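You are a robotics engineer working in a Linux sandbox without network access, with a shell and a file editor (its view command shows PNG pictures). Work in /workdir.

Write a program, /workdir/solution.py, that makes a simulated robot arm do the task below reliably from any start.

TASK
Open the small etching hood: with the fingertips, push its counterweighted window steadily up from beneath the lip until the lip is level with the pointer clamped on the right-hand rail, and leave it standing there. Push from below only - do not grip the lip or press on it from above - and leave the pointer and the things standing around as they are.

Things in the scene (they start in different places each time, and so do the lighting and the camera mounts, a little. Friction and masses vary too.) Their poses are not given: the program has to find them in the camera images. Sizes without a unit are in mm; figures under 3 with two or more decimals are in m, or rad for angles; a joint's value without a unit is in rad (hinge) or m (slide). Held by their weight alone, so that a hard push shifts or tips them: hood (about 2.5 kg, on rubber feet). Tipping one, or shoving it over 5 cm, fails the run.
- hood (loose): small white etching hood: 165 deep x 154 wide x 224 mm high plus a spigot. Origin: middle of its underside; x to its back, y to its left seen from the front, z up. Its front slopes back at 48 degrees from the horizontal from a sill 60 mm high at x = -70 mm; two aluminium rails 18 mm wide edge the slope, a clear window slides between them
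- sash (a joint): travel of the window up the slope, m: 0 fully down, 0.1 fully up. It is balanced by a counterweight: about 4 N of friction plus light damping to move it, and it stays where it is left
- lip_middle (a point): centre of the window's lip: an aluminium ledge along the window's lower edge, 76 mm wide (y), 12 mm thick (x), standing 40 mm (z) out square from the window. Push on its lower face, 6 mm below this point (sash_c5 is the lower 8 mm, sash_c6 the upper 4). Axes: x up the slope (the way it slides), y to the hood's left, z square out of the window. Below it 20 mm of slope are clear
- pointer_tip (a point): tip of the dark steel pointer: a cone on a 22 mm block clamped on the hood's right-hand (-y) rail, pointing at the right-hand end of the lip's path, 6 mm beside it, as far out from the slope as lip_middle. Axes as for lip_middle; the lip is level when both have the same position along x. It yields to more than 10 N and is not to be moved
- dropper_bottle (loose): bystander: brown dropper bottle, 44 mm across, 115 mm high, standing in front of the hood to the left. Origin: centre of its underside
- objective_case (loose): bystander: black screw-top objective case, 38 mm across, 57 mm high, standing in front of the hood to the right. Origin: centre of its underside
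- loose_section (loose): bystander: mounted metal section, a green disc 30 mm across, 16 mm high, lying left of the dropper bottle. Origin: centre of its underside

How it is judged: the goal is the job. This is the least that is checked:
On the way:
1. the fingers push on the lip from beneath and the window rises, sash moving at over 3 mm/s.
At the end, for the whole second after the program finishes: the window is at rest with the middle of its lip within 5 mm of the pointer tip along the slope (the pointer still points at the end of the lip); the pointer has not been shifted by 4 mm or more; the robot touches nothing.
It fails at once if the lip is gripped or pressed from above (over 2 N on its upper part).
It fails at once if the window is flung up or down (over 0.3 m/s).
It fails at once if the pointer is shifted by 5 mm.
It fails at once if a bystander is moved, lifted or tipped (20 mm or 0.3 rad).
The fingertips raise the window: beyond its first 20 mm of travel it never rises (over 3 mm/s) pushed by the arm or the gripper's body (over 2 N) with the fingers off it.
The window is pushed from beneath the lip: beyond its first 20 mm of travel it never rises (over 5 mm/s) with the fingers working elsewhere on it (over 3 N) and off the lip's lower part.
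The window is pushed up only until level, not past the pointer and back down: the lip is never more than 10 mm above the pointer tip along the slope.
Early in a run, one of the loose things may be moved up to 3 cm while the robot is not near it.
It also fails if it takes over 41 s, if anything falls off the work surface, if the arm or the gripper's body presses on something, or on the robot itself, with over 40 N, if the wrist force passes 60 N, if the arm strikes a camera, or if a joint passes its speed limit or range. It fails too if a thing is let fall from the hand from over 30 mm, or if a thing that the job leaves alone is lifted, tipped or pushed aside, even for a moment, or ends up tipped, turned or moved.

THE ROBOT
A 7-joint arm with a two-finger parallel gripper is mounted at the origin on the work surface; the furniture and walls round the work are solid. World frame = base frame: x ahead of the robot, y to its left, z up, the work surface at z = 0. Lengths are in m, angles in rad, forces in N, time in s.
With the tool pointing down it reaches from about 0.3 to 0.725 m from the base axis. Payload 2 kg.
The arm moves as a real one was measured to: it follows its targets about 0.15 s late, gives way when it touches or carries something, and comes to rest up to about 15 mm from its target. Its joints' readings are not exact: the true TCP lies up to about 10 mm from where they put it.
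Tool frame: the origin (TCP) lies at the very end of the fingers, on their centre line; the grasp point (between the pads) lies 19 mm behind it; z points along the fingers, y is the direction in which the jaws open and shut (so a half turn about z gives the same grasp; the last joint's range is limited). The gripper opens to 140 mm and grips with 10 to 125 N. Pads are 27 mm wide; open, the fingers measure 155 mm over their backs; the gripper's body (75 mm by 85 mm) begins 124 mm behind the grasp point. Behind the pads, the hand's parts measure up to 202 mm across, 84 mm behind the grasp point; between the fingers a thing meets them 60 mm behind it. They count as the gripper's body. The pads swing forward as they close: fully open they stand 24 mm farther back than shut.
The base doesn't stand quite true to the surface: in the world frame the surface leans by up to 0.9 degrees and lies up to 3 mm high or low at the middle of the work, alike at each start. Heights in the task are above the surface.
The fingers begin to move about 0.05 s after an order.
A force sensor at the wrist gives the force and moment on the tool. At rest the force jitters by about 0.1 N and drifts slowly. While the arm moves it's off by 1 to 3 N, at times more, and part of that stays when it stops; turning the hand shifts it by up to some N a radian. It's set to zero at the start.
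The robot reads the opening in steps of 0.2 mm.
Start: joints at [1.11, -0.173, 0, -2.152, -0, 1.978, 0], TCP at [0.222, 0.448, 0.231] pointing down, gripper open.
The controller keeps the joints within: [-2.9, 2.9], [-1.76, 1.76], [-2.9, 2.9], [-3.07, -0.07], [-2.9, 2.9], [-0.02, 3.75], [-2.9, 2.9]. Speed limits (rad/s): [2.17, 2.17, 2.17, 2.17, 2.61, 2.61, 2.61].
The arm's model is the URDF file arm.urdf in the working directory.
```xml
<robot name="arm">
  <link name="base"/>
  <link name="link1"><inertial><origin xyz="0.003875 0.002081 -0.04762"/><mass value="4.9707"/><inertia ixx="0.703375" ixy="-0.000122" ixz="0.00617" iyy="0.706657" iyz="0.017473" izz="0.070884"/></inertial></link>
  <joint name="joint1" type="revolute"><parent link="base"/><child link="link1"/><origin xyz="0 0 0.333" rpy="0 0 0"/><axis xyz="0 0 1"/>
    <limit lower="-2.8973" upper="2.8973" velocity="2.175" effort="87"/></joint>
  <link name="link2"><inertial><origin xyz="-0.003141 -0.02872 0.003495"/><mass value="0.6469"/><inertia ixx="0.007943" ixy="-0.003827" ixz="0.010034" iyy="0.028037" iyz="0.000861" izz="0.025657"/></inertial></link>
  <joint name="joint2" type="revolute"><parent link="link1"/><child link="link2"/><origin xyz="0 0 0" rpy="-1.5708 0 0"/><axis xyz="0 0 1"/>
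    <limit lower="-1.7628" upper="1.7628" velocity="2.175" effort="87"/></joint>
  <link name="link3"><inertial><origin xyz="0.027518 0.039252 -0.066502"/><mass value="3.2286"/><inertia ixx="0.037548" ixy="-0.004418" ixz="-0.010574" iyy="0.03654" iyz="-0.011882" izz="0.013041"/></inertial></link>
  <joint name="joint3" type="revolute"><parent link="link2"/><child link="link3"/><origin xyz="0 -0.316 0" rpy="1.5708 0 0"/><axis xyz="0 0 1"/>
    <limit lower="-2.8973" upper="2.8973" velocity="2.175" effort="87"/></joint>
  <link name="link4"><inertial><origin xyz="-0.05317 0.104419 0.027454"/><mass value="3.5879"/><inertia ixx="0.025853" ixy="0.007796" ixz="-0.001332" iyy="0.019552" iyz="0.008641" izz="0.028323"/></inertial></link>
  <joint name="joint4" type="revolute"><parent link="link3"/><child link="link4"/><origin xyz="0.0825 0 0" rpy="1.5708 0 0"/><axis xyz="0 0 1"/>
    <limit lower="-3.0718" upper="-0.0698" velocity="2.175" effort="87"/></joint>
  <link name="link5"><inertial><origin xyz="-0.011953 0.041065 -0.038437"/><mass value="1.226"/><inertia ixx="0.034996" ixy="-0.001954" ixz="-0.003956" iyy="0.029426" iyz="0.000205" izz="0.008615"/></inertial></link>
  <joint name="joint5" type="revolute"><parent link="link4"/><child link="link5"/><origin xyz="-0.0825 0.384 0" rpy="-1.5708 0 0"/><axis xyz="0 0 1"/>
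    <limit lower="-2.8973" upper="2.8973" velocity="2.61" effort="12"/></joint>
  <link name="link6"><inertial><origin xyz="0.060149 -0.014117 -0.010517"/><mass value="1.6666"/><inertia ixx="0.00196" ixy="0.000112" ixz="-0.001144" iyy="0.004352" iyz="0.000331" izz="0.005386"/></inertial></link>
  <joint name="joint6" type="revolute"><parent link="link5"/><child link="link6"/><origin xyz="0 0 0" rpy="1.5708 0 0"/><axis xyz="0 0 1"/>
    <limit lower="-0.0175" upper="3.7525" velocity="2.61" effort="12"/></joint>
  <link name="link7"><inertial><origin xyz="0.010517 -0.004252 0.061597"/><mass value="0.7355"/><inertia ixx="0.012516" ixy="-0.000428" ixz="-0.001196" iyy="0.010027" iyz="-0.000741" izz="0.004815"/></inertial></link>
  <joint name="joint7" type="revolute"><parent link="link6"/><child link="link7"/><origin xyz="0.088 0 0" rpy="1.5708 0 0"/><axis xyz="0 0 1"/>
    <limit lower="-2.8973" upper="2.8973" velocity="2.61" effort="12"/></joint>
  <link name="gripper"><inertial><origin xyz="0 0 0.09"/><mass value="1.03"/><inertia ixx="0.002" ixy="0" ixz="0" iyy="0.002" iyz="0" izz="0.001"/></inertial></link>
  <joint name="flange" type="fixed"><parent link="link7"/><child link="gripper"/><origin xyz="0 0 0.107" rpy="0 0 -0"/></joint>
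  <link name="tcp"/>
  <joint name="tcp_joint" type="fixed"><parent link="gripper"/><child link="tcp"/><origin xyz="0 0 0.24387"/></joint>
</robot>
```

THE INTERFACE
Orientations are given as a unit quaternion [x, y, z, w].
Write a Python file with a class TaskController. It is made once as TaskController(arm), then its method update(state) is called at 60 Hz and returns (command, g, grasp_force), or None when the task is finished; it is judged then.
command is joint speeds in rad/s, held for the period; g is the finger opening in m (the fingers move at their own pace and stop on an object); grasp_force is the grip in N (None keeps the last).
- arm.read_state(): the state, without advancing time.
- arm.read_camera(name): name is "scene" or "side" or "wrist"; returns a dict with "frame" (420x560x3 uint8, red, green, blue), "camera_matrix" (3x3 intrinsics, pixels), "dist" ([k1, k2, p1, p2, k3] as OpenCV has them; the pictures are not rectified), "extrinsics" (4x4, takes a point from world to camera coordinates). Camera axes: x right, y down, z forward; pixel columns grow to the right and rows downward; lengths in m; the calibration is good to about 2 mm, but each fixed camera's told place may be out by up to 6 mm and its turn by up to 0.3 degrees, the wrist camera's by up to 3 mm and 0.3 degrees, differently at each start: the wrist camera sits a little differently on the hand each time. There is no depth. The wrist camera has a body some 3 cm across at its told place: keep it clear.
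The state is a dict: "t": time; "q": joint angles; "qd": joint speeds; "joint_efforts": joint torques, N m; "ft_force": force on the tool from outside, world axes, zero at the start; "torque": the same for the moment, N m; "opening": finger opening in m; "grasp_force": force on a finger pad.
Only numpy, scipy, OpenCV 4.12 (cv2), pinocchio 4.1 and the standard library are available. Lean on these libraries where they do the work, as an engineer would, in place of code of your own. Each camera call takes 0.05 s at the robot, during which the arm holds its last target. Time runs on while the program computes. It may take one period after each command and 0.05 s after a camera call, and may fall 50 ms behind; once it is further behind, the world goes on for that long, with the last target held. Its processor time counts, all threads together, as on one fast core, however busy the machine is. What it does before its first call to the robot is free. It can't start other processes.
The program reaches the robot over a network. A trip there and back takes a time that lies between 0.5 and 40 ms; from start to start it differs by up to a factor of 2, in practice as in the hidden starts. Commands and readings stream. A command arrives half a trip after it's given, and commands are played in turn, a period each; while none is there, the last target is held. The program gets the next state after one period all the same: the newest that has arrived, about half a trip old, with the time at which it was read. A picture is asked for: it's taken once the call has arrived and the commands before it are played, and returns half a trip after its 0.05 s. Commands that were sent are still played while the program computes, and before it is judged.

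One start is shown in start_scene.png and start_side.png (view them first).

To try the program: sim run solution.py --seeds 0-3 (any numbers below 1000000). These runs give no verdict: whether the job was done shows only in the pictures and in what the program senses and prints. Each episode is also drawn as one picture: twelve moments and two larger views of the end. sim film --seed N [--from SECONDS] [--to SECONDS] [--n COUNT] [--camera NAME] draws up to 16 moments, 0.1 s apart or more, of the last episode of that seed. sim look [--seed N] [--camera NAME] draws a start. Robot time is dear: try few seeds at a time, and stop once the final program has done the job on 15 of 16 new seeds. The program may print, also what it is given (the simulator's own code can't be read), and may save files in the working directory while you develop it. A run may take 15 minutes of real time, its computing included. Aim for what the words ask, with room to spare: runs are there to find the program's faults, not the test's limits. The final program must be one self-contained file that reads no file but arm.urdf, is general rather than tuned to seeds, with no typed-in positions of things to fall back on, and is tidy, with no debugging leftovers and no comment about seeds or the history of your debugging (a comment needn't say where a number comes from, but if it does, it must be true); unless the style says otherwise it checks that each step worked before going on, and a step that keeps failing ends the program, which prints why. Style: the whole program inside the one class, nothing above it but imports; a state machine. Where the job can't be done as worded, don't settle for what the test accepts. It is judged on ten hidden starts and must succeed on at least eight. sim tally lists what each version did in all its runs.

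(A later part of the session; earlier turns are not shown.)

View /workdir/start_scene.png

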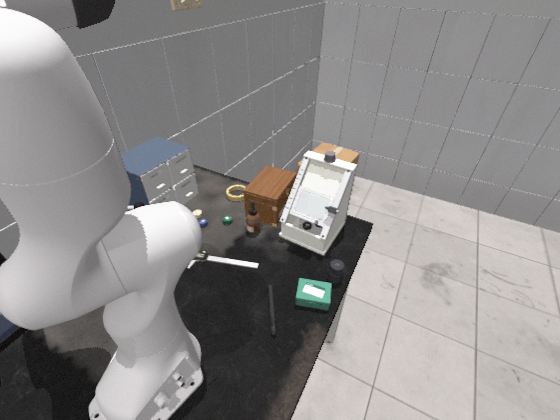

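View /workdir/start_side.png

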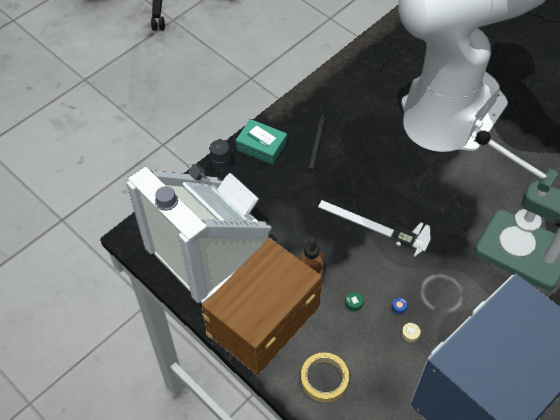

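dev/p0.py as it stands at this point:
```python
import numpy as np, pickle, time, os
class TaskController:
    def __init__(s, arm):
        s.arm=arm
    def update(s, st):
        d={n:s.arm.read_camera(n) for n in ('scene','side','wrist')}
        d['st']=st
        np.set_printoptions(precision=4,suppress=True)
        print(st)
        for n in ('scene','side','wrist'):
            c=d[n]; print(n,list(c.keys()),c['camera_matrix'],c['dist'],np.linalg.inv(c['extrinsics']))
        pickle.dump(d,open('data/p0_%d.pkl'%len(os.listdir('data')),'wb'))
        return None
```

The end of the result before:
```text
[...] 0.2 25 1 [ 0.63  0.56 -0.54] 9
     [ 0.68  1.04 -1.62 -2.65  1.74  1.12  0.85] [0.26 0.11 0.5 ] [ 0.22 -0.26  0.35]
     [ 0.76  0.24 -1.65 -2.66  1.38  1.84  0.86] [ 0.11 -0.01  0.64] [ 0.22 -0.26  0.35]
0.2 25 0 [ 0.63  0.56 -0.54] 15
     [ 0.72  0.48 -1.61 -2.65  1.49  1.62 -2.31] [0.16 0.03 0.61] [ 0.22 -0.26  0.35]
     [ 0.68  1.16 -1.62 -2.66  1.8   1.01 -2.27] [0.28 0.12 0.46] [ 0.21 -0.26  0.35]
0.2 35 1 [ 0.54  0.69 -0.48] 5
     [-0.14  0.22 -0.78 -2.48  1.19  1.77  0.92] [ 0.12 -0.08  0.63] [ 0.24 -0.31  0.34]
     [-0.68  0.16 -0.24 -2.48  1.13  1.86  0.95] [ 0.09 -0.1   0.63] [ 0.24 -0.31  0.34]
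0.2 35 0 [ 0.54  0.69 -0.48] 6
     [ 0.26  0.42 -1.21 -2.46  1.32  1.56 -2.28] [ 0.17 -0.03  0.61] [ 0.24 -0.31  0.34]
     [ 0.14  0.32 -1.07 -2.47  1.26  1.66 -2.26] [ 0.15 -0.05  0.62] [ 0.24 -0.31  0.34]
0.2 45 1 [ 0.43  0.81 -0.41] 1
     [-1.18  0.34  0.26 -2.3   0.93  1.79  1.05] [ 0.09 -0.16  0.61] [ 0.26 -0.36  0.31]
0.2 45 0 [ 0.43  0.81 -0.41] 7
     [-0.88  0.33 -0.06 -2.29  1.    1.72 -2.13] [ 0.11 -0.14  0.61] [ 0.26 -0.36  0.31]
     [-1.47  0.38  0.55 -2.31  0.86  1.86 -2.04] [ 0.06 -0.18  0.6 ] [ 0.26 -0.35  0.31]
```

```bash
cd /workdir; cat > dev/p1.py <<'E'
import numpy as np, pickle, time, os, pinocchio as pin
from scipy.spatial.transform import Rotation as Rot
class TaskController:
    def __init__(s, arm):
        s.arm=arm; s.m=pin.buildModelFromUrdf('arm.urdf'); s.d=s.m.createData(); s.f=s.m.getFrameId('tcp')
        s.g=None; s.open=.14; s.log=[]; s.shots=[]
    def fk(s,q):
        pin.framesForwardKinematics(s.m,s.d,q); return s.d.oMf[s.f].copy()
    def ik(s,p,R,q):
        q=q.copy()
        for i in range(100):
            T=s.fk(q); e=np.r_[p-T.translation,pin.log3(R@T.rotation.T)]
            J=pin.computeFrameJacobian(s.m,s.d,q,s.f,pin.LOCAL_WORLD_ALIGNED)
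            J=np.vstack([J,[0,0,1,0,0,0,0]]); e=np.r_[e,-q[2]]
            dq=J.T@np.linalg.solve(J@J.T+1e-4*np.eye(7),e); q+=dq*min(1,.3/np.abs(dq).max())
        print('ik',q.round(2),np.abs(e).max().round(5)); return q
    def R(s,yaw,a,b):
        c,sn=np.cos(np.radians(48)),np.sin(np.radians(48)); Rz=Rot.from_euler('z',yaw).as_matrix()
        u=Rz@[c,0,sn];y=Rz@[0,1,0];n=Rz@[-sn,0,c]; a,b=np.radians([a,b])
        d=(-n*np.cos(a)+y*np.sin(a))*np.cos(b)+u*np.sin(b); x=-u+d*(u@d); x/=np.linalg.norm(x)
        return np.c_[x,np.cross(d,x),d],u,n
    def go(s,q,v=1.0):
        q0=s.q.copy(); T=max(.8,1.9*np.abs(q-q0).max()/v); N=int(T*60)
        for i in range(1,N+1):
            x=i/N; qn=q0+(q-q0)*x**3*(10-15*x+6*x*x); c=(qn-s.q)*60; s.q=qn; yield c
        for i in range(36): yield np.zeros(7)
    def shot(s,names=('wrist',)):
        d={n:s.arm.read_camera(n) for n in names}; d['st']=s.st; d['qc']=s.q.copy(); s.shots.append(d)
        print(round(s.st['t'],2),'err',((s.fk(s.st['q']).translation-s.fk(s.q).translation)*1e3).round(1),s.st['ft_force'].round(1))
    def run(s):
        s.q=s.st['q'].copy(); s.shot(('scene','side'))
        yield from s.go(np.array([1.0,-.45,0,-2.0,0,1.55,.3]))
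        L=np.array([.435,-.12,.10]); q=np.array([-.9,0,0,-2.5,1.2,2.,.9])
        for a,b,back,up,op in [(20,-20,.20,.05,.14),(35,5,.16,.06,.14),(35,5,.10,.0,.14),(55,-10,.10,.04,.14),(10,-30,.10,.04,.14),(35,5,.12,.04,0),(35,5,.06,-.02,0)]:
            R,u,n=s.R(-.04,a,b); q=s.ik(L-back*R[:,2]+up*u,R,q); s.open=op
            yield from s.go(q,1.2)
            s.shot(('wrist','scene','side'))
    def update(s, st):
        s.st=st; s.g=s.g or s.run()
        try: c=next(s.g)
        except StopIteration:
            pickle.dump((s.shots,s.log),open('data/p1.pkl','wb')); return None
        s.log.append((st,s.q.copy())); return c,s.open,20
E
sim run dev/p1.py --seeds 0; ls pics
python3 - <<'E'
import pickle,cv2,numpy as np
sh,_=pickle.load(open('data/p1.pkl','rb'))
im=[s['wrist']['frame'] for s in sh[1:]]+[sh[-1]['scene']['frame'],sh[-1]['side']['frame']]
cv2.imwrite('pics/z.png',np.vstack([np.hstack(im[i:i+3]) for i in (0,3,6)])[...,::-1])
E
```

View /workdir/pics/z.png

```text
seed 0: ran (18.52 s)
  peaks (forces smoothed over 0.04 s; joint_speed as a share of its limit): {'wrist_N': 4.04, 'joint_speed': 0.55}
  printed:
    0.0 err [0. 0. 0.] [0. 0. 0.]
    ik [-0.87 -0.6   0.   -2.47  0.59  1.87  1.93] 0.0
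    5.06 err [-4.7  3.  -2.9] [-6.6 -8.9 -3.7]
    ik [-1.25 -0.19  0.   -2.54  0.98  1.7   1.19] 0.0
    6.97 err [-3.4 -0.7 -9.3] [-4.6 -7.2 -5.7]
    ik [-1.19 -0.11  0.   -2.66  1.06  1.84  1.03] 0.0
    8.53 err [-5.   5.   0.5] [-4.4 -7.2 -5.5]
    ik [-1.    0.28 -0.   -2.03  0.79  1.55  1.35] 0.0
    10.29 err [ 5.7 -1.4 -3.4] [-4.9 -8.3 -5.2]
    ik [-0.47 -0.54  0.   -2.59  0.34  2.25  2.42] 0.0
    12.73 err [-1.9  4.7 -1.7] [-7.6 -8.6 -2.3]
    ik [-1.18 -0.16 -0.   -2.61  1.04  1.79  1.14] 0.0
    15.5 err [-4.7 -0.1 -7.2] [-4.5 -7.7 -5.7]
    ik [-1.11 -0.04 -0.   -2.7   1.15  1.92  0.96] 0.0
    17.06 err [-4.6  5.1  1. ] [-4.3 -7.1 -5.6]
seed 0 drawn, picture: /workdir/pics/film_2_0.png
1 run
film_2_0.png
look_1.png
look_2.png
look_3.png
look_4.png
z.png
```

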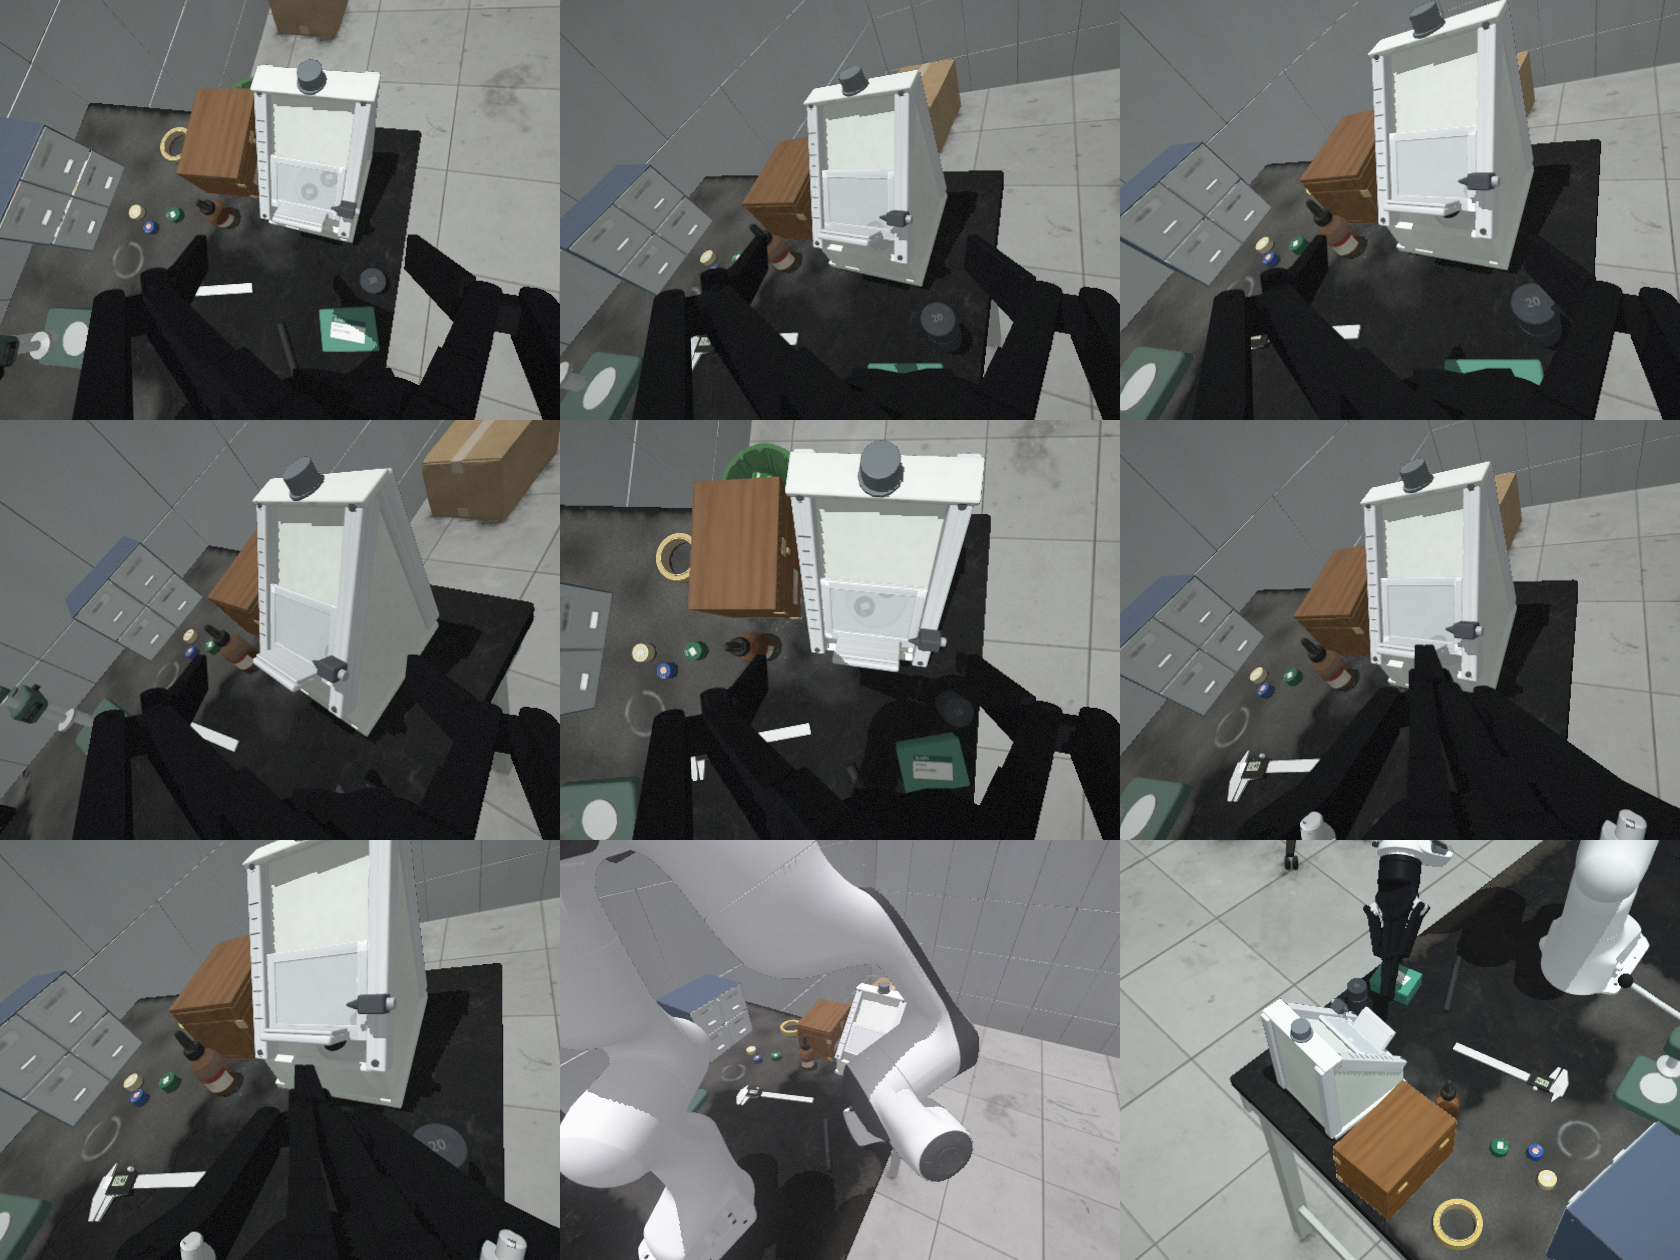

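```bash
cd /workdir; python3 - <<'E'
import pickle,cv2,numpy as np
sh,_=pickle.load(open('data/p1.pkl','rb'))
def z(i,x,y,w=170,h=120,k=5): return cv2.resize(sh[i]['wrist']['frame'][y:y+h,x:x+w],None,fx=k,fy=k,interpolation=cv2.INTER_CUBIC)
cv2.imwrite('pics/z.png',np.vstack([np.hstack([z(7,240,130),z(5,230,150)]),np.hstack([z(4,220,190),z(3,240,140)])])[...,::-1])
E
```

View /workdir/pics/z.png

View /workdir/pics/film_2_0.png

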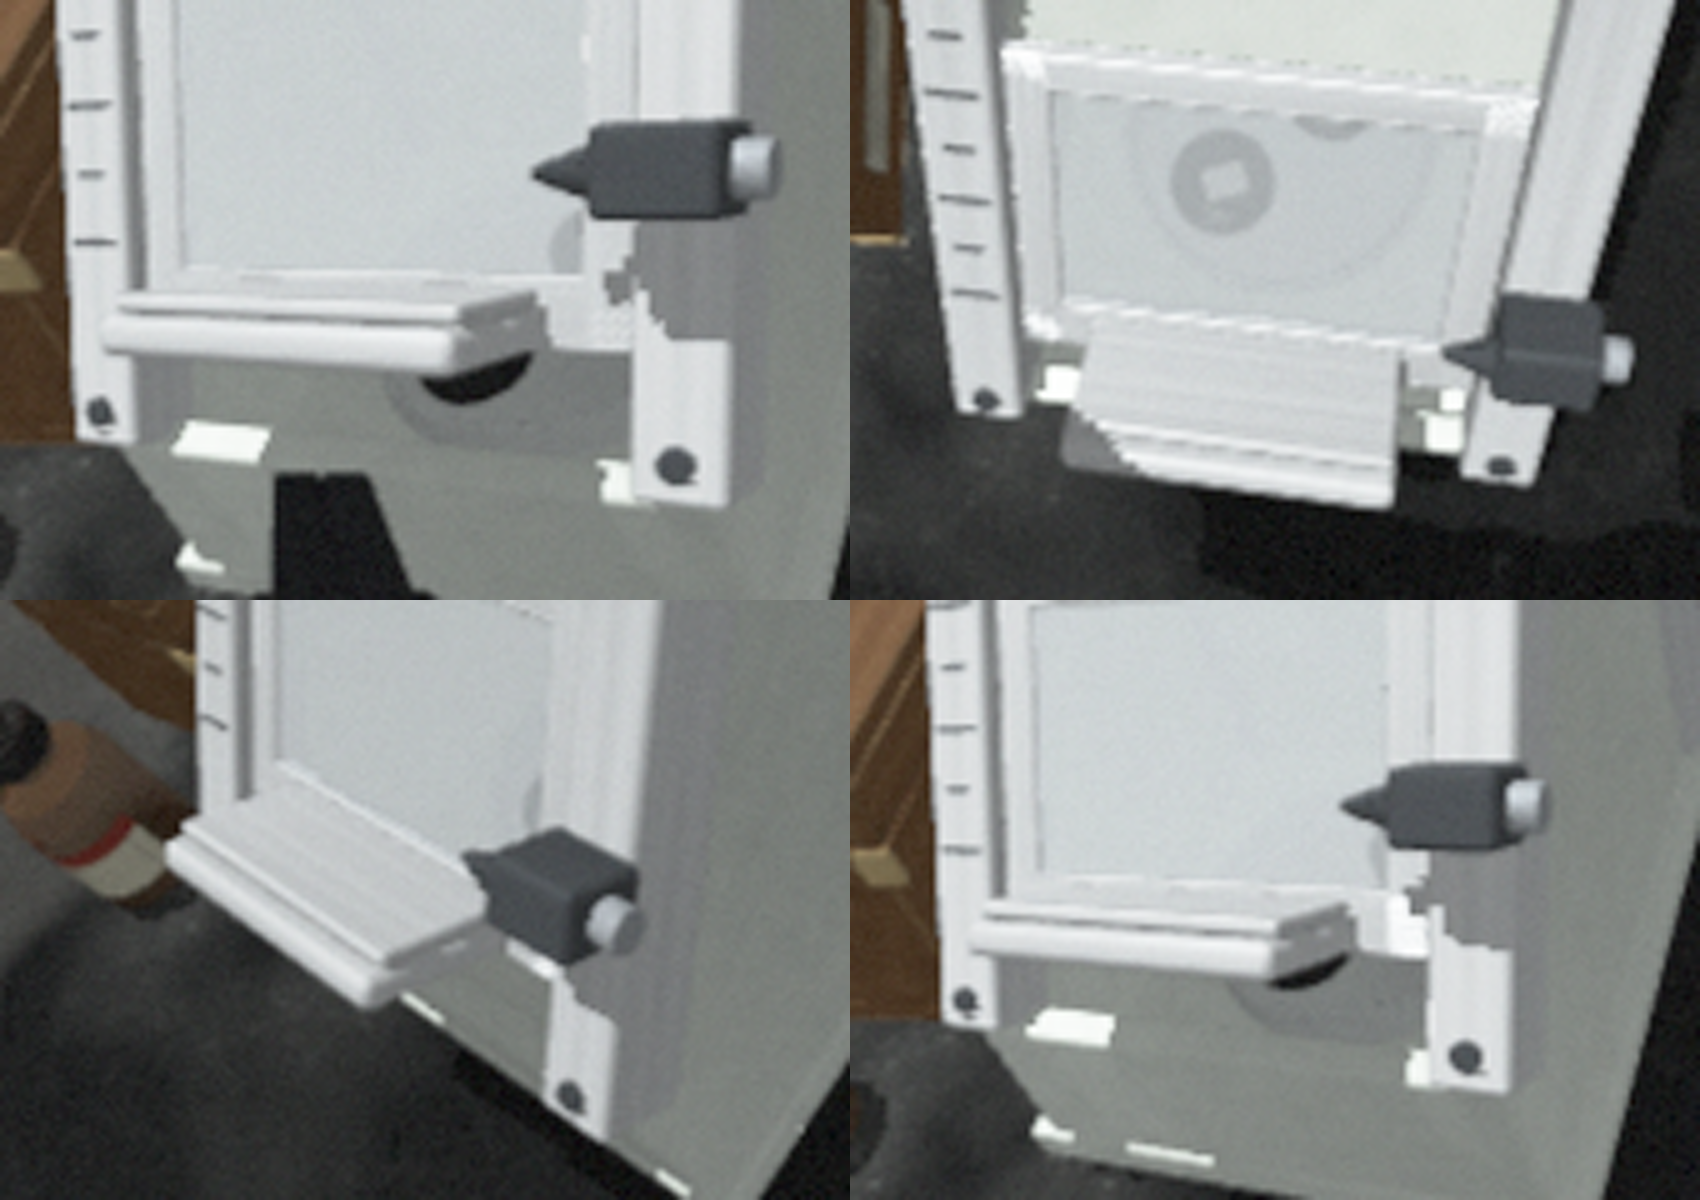

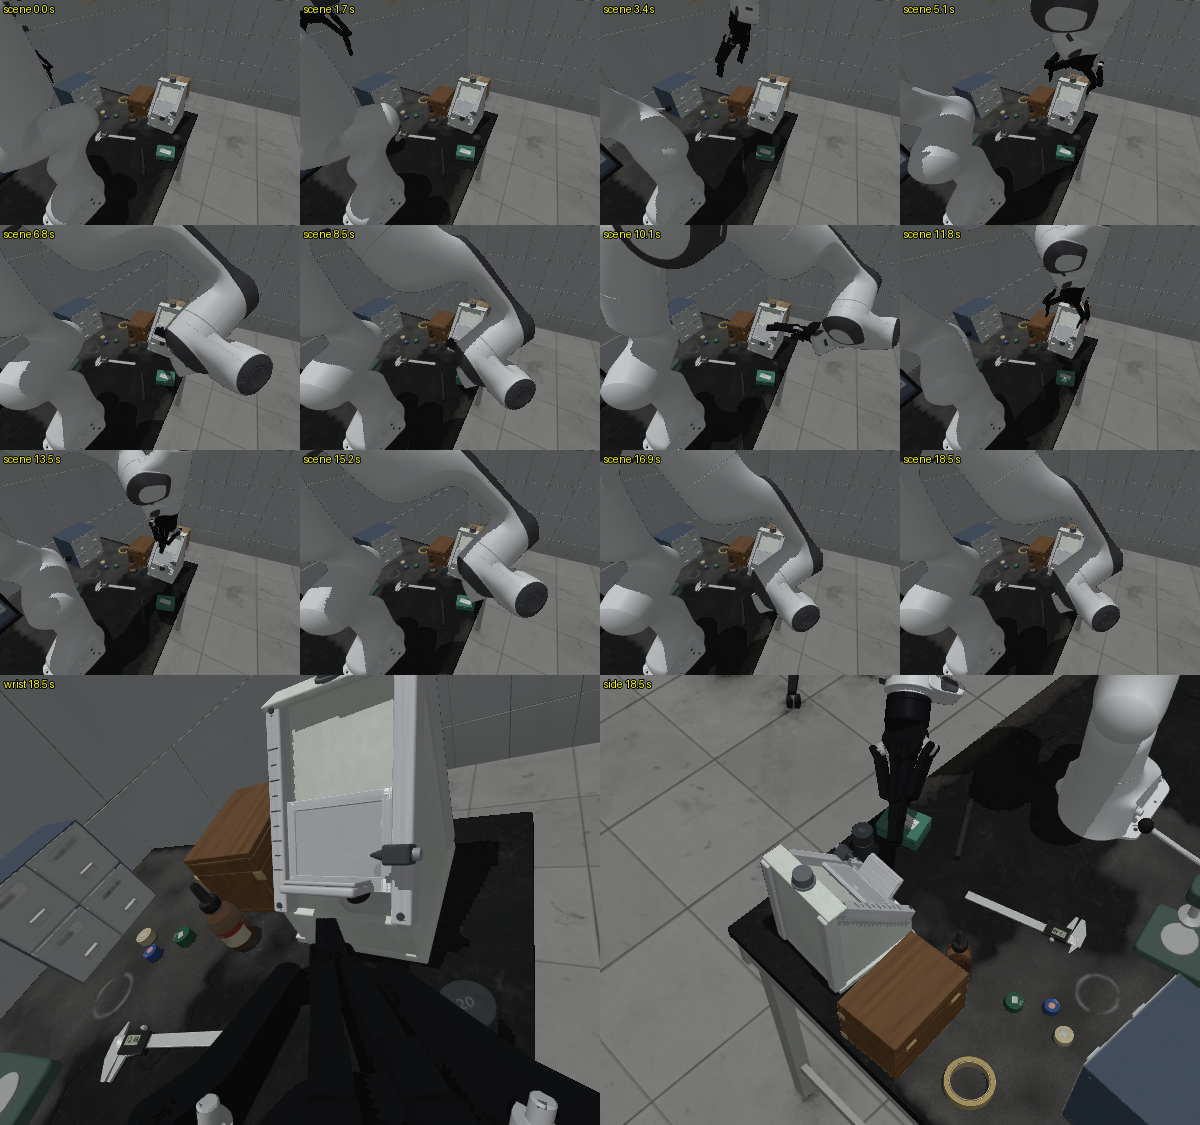

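```bash
cd /workdir; cat > dev/ba.py <<'E'
import pickle,cv2,numpy as np
from scipy.optimize import least_squares
from scipy.spatial.transform import Rotation as Rot
np.set_printoptions(precision=1,suppress=True,linewidth=200)
sh,_=pickle.load(open('data/p1.pkl','rb'))
C={i:sh[i]['wrist'] for i in range(1,8)}
def zz(x0,y0,ox,oy): return lambda x,y:(x0+(x-ox+.5)/5-.5,y0+(y-oy+.5)/5-.5)
z7,z5,z4,z3=zz(240,130,0,0),zz(230,150,850,0),zz(220,190,0,600),zz(240,140,850,600)
obs={'BL':{7:z7(100,411),5:z5(985,399),3:z3(965,1000),1:(263,217),2:(257,243),6:(256,239)},
'BR':{7:z7(677,466),5:z5(1501,466),4:z4(570,1097),3:z3(1465,1057),1:(341,231),2:(341,257),6:(351,252)},
'TL':{1:(259,95),2:(250,104),3:(257,58),4:(262,87),5:(240,79),6:(250,85),7:(253,27)},
'TR':{1:(359,103),2:(341,94),3:(366,27),4:(354,88),5:(398,87),6:(353,69)},
'tip':{7:z7(531,175),5:z5(1443,353),4:z4(463,856),3:z3(1340,806)},
't0':{7:z7(95,242),5:z5(975,293),4:z4(212,722),3:z3(960,850)},
't1':{7:z7(91,174),5:z5(968,247),4:z4(213,668),3:z3(957,789)},
't2':{7:z7(89,105),5:z5(965,199),4:z4(210,614),3:z3(955,728)},
't3':{7:z7(85,35),5:z5(958,149),3:z3(952,667)},
'noseL':{7:z7(103,335),5:z5(1062,455),4:z4(167,853),3:z3(970,937)},
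'noseR':{7:z7(455,357),5:z5(1392,495),4:z4(368,993),3:z3(1275,962)},
'upL':{7:z7(120,298),4:z4(183,825),3:z3(985,908)},
'upR':{7:z7(462,312),5:z5(1393,447),4:z4(385,955),3:z3(1280,922)},
'rootR':{7:z7(537,290),5:z5(1400,350),3:z3(1347,903)},
'winTL':{5:z5(1050,90),3:z3(1030,606)},
'winBL':{7:z7(186,268),5:z5(1063,297),4:z4(279,760),3:z3(1042,872)},
'pb_lo_out':{7:z7(722,218),5:z5(1592,408),4:z4(560,962),3:z3(1505,848)},
}
def cen(im,uv,r=4):
    g=cv2.cvtColor(im,cv2.COLOR_RGB2GRAY);bh=cv2.morphologyEx(g,cv2.MORPH_BLACKHAT,cv2.getStructuringElement(cv2.MORPH_ELLIPSE,(11,11))).astype(float)
    for _ in range(3):
        x,y=int(round(uv[0])),int(round(uv[1]));w=bh[y-r:y+r+1,x-r:x+r+1];w=np.clip(w-.4*w.max(),0,None);Y,X=np.mgrid[y-r:y+r+1,x-r:x+r+1];uv=((w*X).sum()/w.sum(),(w*Y).sum()/w.sum())
    return uv
for k in ('BL','BR','TL','TR'):
    for i in obs[k]: obs[k][i]=cen(C[i]['frame'],obs[k][i])
def proj(c,E,P):
    return cv2.projectPoints(np.atleast_2d(P),cv2.Rodrigues(E[:3,:3])[0],E[:3,3],c['camera_matrix'],np.array(c['dist']))[0][:,0]
names=list(obs)
def Es(x):
    o={}
    for j,i in enumerate(C):
        D=np.eye(4);D[:3,:3]=Rot.from_rotvec(x[6*j:6*j+3]).as_matrix();D[:3,3]=x[6*j+3:6*j+6];o[i]=D@C[i]['extrinsics']
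    return o
def f(x):
    E=Es(x);P=x[42:].reshape(-1,3);r=[(x[:42].reshape(-1,6)/[.01,.01,.01,.003,.003,.003]).ravel()*.3]
    for k,p in zip(names,P):
        for i,uv in obs[k].items(): r.append((proj(C[i],E[i],p)[0]-uv)*(1 if k in('BL','BR','TL','TR') else .5))
    return np.concatenate(r)
r=least_squares(f,np.r_[np.zeros(42),np.tile([.48,-.12,.15],len(names))],x_scale=.01)
print(np.abs(r.fun[42:]).max(),r.fun[42:].std());print(r.x[:42].reshape(-1,6)*1e3)
P=dict(zip(names,r.x[42:].reshape(-1,3)))
o=(P['BL']+P['BR'])/2;u=(P['TL']+P['TR'])/2-o;u/=np.linalg.norm(u);y=P['BL']-P['BR']+P['TL']-P['TR'];y-=u*(u@y);y/=np.linalg.norm(y);R=np.c_[u,y,np.cross(u,y)]
print(o*1e3,np.degrees(np.arcsin(u[2])),np.degrees(np.arcsin(y[2])),np.arctan2(u[1],u[0]))
for k in names: print(k,R.T@(P[k]-o)*1e3)
pickle.dump((Es(r.x),R,o),open('data/ba.pkl','wb'))
E
python3 dev/ba.py
```

```text
0.6540914434966396 0.14686005390501095
[[-8.2  8.5  5.6  0.2 -0.1 -1.4]
 [-4.6 -0.6  1.1 -1.2  0.6  1.1]
 [-1.2 -4.2 -4.1 -0.6  0.1  1.3]
 [-5.2 -0.7  1.6  0.2  0.8 -0.8]
 [ 3.   3.3  0.1  3.5 -0.6 -2.8]
 [-1.8 -2.2 -1.6 -0.8  0.5  1. ]
 [ 5.6 -5.3 -6.  -0.4  0.8  1.9]]
[ 423.6 -122.8   75.7] 48.04651363879586 -0.08094647555751641 -0.019823444682150037
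BL [-0.  65.3  0.1]
BR [  0.  -65.3  -0.1]
TL [195.1  65.4  -0.1]
TR [195.  -65.4   0.1]
tip [ 52.3 -44.2  14. ]
t0 [38.7 65.3 -0.5]
t1 [53.7 65.8 -0.9]
t2 [68.9 65.2 -0.4]
t3 [83.9 65.5 -0.4]
noseL [23.  37.4 32.3]
noseR [ 22.9 -37.7  31.4]
upL [29.7 35.8 28.4]
upR [ 29.8 -36.2  25.2]
rootR [ 30.1 -36.7  -6.2]
winTL [97.7 45.5 -6.6]
winBL [32.9 45.6 -7.8]
pb_lo_out [ 45.5 -77.6  18.5]
```

```bash
cd /workdir; sed -i '/print(/d;/for n in (.scene.,.side.,.wrist.):$/d' dev/p0.py; cat > dev/p0.py <<'E'
import pickle, os
class TaskController:
    def __init__(s, arm): s.arm=arm
    def update(s, st):
        d={n:s.arm.read_camera(n) for n in ('scene','side')}
        pickle.dump(d,open('data/p0_%d.pkl'%len([f for f in os.listdir('data') if f.startswith('p0')]),'wb'))
E
for s in 1 2 3 4 5 6 7; do sim run dev/p0.py --seeds $s | head -1; done
cat > dev/c.py <<'E'
import pickle,cv2,numpy as np
np.set_printoptions(precision=1,suppress=True,linewidth=200)
sh,log=pickle.load(open('data/p1.pkl','rb'));E,R,o=pickle.load(open('data/ba.pkl','rb'))
for s in sh: print((s['st']['q']-s['qc'])*1e3)
print()
for st,qc in log[340:560:6]: print(round(st['t'],2),(st['q']-qc)*1e3,st['qd']*100,st['ft_force'])
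ims=[]
for i in (1,2,5,7):
    c=sh[i]['wrist'];U,Y=np.meshgrid(np.arange(230,-30,-.33),np.arange(95,-95,-.45),indexing='ij')
    P=np.stack([U,Y,0*U],-1).reshape(-1,3)/1e3@R.T+o
    uv=cv2.projectPoints(P,cv2.Rodrigues(E[i][:3,:3])[0],E[i][:3,3],c['camera_matrix'],np.array(c['dist']))[0].reshape(*U.shape,2).astype('f4')
    ims.append(cv2.remap(c['frame'],uv,None,cv2.INTER_CUBIC))
cv2.imwrite('pics/z.png',np.hstack(ims)[...,::-1])
D=[pickle.load(open('data/p0_%d.pkl'%i,'rb')) for i in range(8)]
a=[np.vstack([cv2.resize(d['scene']['frame'][120:300,220:400],(400,400)),cv2.resize(d['side']['frame'][90:370,60:340],(400,400))]) for d in D]
cv2.imwrite('pics/z2.png',np.vstack([np.hstack(a[:4]),np.hstack(a[4:])])[...,::-1])
E
python3 dev/c.py
```

View /workdir/pics/z.png

View /workdir/pics/z2.png

```text
seed 1: ran (1.41 s)
seed 2: ran (1.41 s)
seed 3: ran (1.4 s)
seed 4: ran (1.41 s)
seed 5: ran (1.41 s)
seed 6: ran (1.4 s)
seed 7: ran (1.41 s)
[0. 0. 0. 0. 0. 0. 0.]
[ 16.1  23.5 -15.3  20.7 -23.4 -29.   -6.7]
[ 21.   -2.4 -11.   -5.5 -19.6  28.4  23.9]
[ -9.6   2.3   3.1   3.2 -22.3 -18.   22.1]
[ -5.3 -12.6  10.4 -22.4  15.8  35.5 -11.8]
[-23.1  15.1  17.4  15.8  22.7 -31.9 -23.5]
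[ 20.3 -17.5  -9.9 -12.1 -20.6  32.   29.3]
[-10.1   1.9   2.8   2.  -22.6 -17.6  22.6]

5.92 [ 130.1 -139.7  -15.3  -10.2 -149.1   90.5  244.6] [ -60.8   70.1   -0.1  -13.2   60.4  -16.1 -118. ] [-5.2 -8.6 -3.5]
6.03 [ 116.4 -119.6  -15.3  -11.3 -136.6   91.4  218.5] [ -60.2   71.3   -0.1   -6.9   60.4  -24.  -116.2] [-5.8 -8.2 -4.9]
6.12 [  92.6  -88.1  -15.3   -9.7 -112.8   81.2  173.1] [ -52.4   62.3   -0.1   -2.5   53.8  -25.7 -100.9] [-5.8 -8.3 -6.1]
6.22 [ 63.9 -52.1 -15.3  -7.6 -82.3  64.5 117.9] [-38.9  46.3  -0.    0.1  41.9 -22.6 -75.6] [-6.1 -8.9 -6.4]
6.33 [ 37.8 -20.8 -15.3  -6.7 -52.2  47.1  66. ] [-22.5  26.3  -0.1   0.   27.6 -16.  -45.9] [-5.8 -8.2 -6.2]
6.42 [ 23.3  -4.3 -15.3  -6.7 -31.9  34.8  34.6] [ -7.2   7.5  -0.    0.   13.6  -8.5 -18.2] [-5.5 -7.9 -6.8]
6.53 [ 21.   -2.4 -15.   -6.4 -23.2  29.4  25.8] [ 0.  -0.1  1.7  1.   5.1 -2.8 -2.6] [-4.8 -8.  -5.9]
6.62 [ 21.   -2.4 -12.5  -5.6 -20.2  28.4  24.7] [ 0.  -0.1  2.4  0.5  1.3  0.  -0.3] [-4.6 -7.5 -5.6]
6.72 [ 21.   -2.4 -11.1  -5.5 -19.6  28.4  24.4] [-0.1  0.   0.5 -0.1 -0.1 -0.1 -0.3] [-4.3 -7.3 -5.6]
6.83 [ 21.   -2.4 -11.   -5.5 -19.6  28.4  24.1] [ 0.   0.  -0.  -0.   0.   0.  -0.2] [-4.4 -7.3 -5.7]
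6.92 [ 21.   -2.4 -11.   -5.5 -19.6  28.4  23.9] [ 0.   0.   0.   0.  -0.   0.1 -0.1] [-4.7 -7.2 -5.8]
7.18 [ 20.7  -2.9 -11.   -4.9 -20.   27.7  24.6] [-0.1 -0.   0.  -0.1 -0.1  0.  -0. ] [-4.8 -7.2 -5.7]
7.28 [ 17.1  -7.9 -11.    2.3 -24.6  19.4  34. ] [ 0.  -0.1 -0.  -0.1  0.   0.  -0.3] [-4.5 -7.2 -5.6]
7.38 [  8.5 -20.2 -10.8  19.6 -35.8  -1.   55.6] [-0.  -0.1  0.7 -1.6  0.4  0.2 -3.3] [-4.5 -7.9 -5.2]
7.48 [ -4.1 -37.2  -9.2  38.  -49.6 -30.7  80.8] [ -0.    3.3   2.6 -13.9   5.3  -0.  -15. ] [-4.2 -8.1 -4.5]
7.58 [-17.8 -48.6  -5.5  45.8 -58.6 -59.7  94.4] [  0.1  13.7   5.4 -25.7  12.3  12.5 -30.6] [-3.7 -7.6 -4.7]
7.68 [-26.8 -46.3  -0.1  40.7 -58.2 -65.1  89.1] [  6.1  23.2   4.3 -29.8  17.6  28.1 -39.4] [-5.2 -7.6 -5.2]
7.78 [-24.9 -31.4   2.6  27.  -49.1 -52.5  68.6] [ 10.6  25.    1.4 -24.5  17.7  27.7 -36.6] [-4.2 -6.5 -6.7]
7.88 [-16.7 -12.3   3.1  11.8 -36.3 -34.   43.1] [  8.7  18.1  -0.  -13.9  12.7  18.1 -24.4] [-4.4 -6.5 -6.4]
7.98 [-10.8   0.2   3.1   3.7 -27.1 -21.9  26.5] [ 3.2  6.7 -0.1 -2.9  5.8  6.5 -9. ] [-4.7 -6.9 -6.9]
8.08 [ -9.6   2.3   3.1   3.2 -23.9 -19.   22.9] [-0.1  0.3 -0.1  0.2  2.2  1.5 -0.9] [-4.2 -7.3 -5.3]
8.18 [ -9.6   2.3   3.1   3.2 -22.7 -18.2  22.3] [-0.   0.  -0.   0.   0.6  0.2 -0.2] [-4.2 -7.4 -5.5]
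8.28 [ -9.6   2.3   3.1   3.2 -22.4 -18.1  22.2] [ 0.  -0.1 -0.   0.1  0.   0.1 -0. ] [-4.4 -7.3 -5.7]
8.38 [ -9.6   2.3   3.1   3.2 -22.3 -18.   22.1] [ 0.  0.  0. -0. -0. -0.  0.] [-4.4 -7.2 -5.5]
8.48 [ -9.6   2.3   3.1   3.2 -22.3 -18.   22.1] [-0.1 -0.   0.  -0.1  0.1 -0.  -0.1] [-4.3 -7.3 -5.5]
8.74 [-10.1   1.3   3.1   1.5 -21.6 -17.3  21.2] [ 0.   0.   0.   0.1  0.  -0.  -0. ] [-4.5 -7.4 -5.5]
8.84 [-16.4 -11.4   3.1 -19.3 -12.9  -7.8  10.9] [-0.1  0.1 -0.   0.  -0.  -0.   0. ] [-4.3 -7.3 -5.5]
8.94 [-31.9 -44.5   3.1 -71.9  10.   17.  -16.3] [ 3.  -0.  -0.   6.8 -0.1  0.1 -0. ] [-5.3 -7.  -6.3]
9.04 [ -50.7  -97.     3.1 -144.6   47.1   57.2  -59.2] [13.7  4.8  0.4 27.8  0.1 -0.   7.6] [-6.1 -6.6 -6.1]
9.14 [ -64.4 -151.7    5.3 -212.5   91.7  103.7  -93.5] [ 25.4  22.6   3.5  61.8  -9.8 -14.3  34.2] [-5.5 -7.1 -5.8]
9.24 [ -69.8 -189.1    9.3 -251.8  118.9  132.3 -107.1] [ 33.8  45.7   4.   94.1 -32.5 -32.8  53.2] [-5.2 -7.3 -5.8]
9.34 [ -65.6 -197.    12.6 -253.8  123.9  142.7 -103.1] [ 37.2  65.4   2.5 110.7 -43.8 -40.6  57.7] [-4.  -7.8 -4.7]
9.44 [ -52.4 -173.2   14.1 -220.8  111.   136.3  -86.8] [ 35.3  74.7   0.4 108.9 -45.7 -41.9  51. ] [-4.2 -8.1 -3.5]
9.54 [ -33.5 -126.    14.1 -162.5   85.6  115.5  -63. ] [ 27.2  69.6   0.   91.1 -39.7 -37.6  38.5] [-3.3 -8.7 -5.4]
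9.64 [-15.6 -71.9  14.1 -96.8  56.2  87.2 -37.8] [ 15.6  51.7  -0.   62.7 -28.7 -29.4  23.5] [-2.6 -9.3 -5. ]
9.74 [ -6.1 -32.3  14.1 -49.8  34.1  62.8 -21.4] [  3.8  27.9  -0.   32.1 -16.2 -19.5  10. ] [-3.7 -8.5 -5.6]
9.84 [ -5.3 -15.   13.4 -29.8  22.8  47.8 -15.7] [ -0.1   8.   -2.1  10.1  -7.1 -10.6   2.7] [-4.4 -8.5 -5.4]
```

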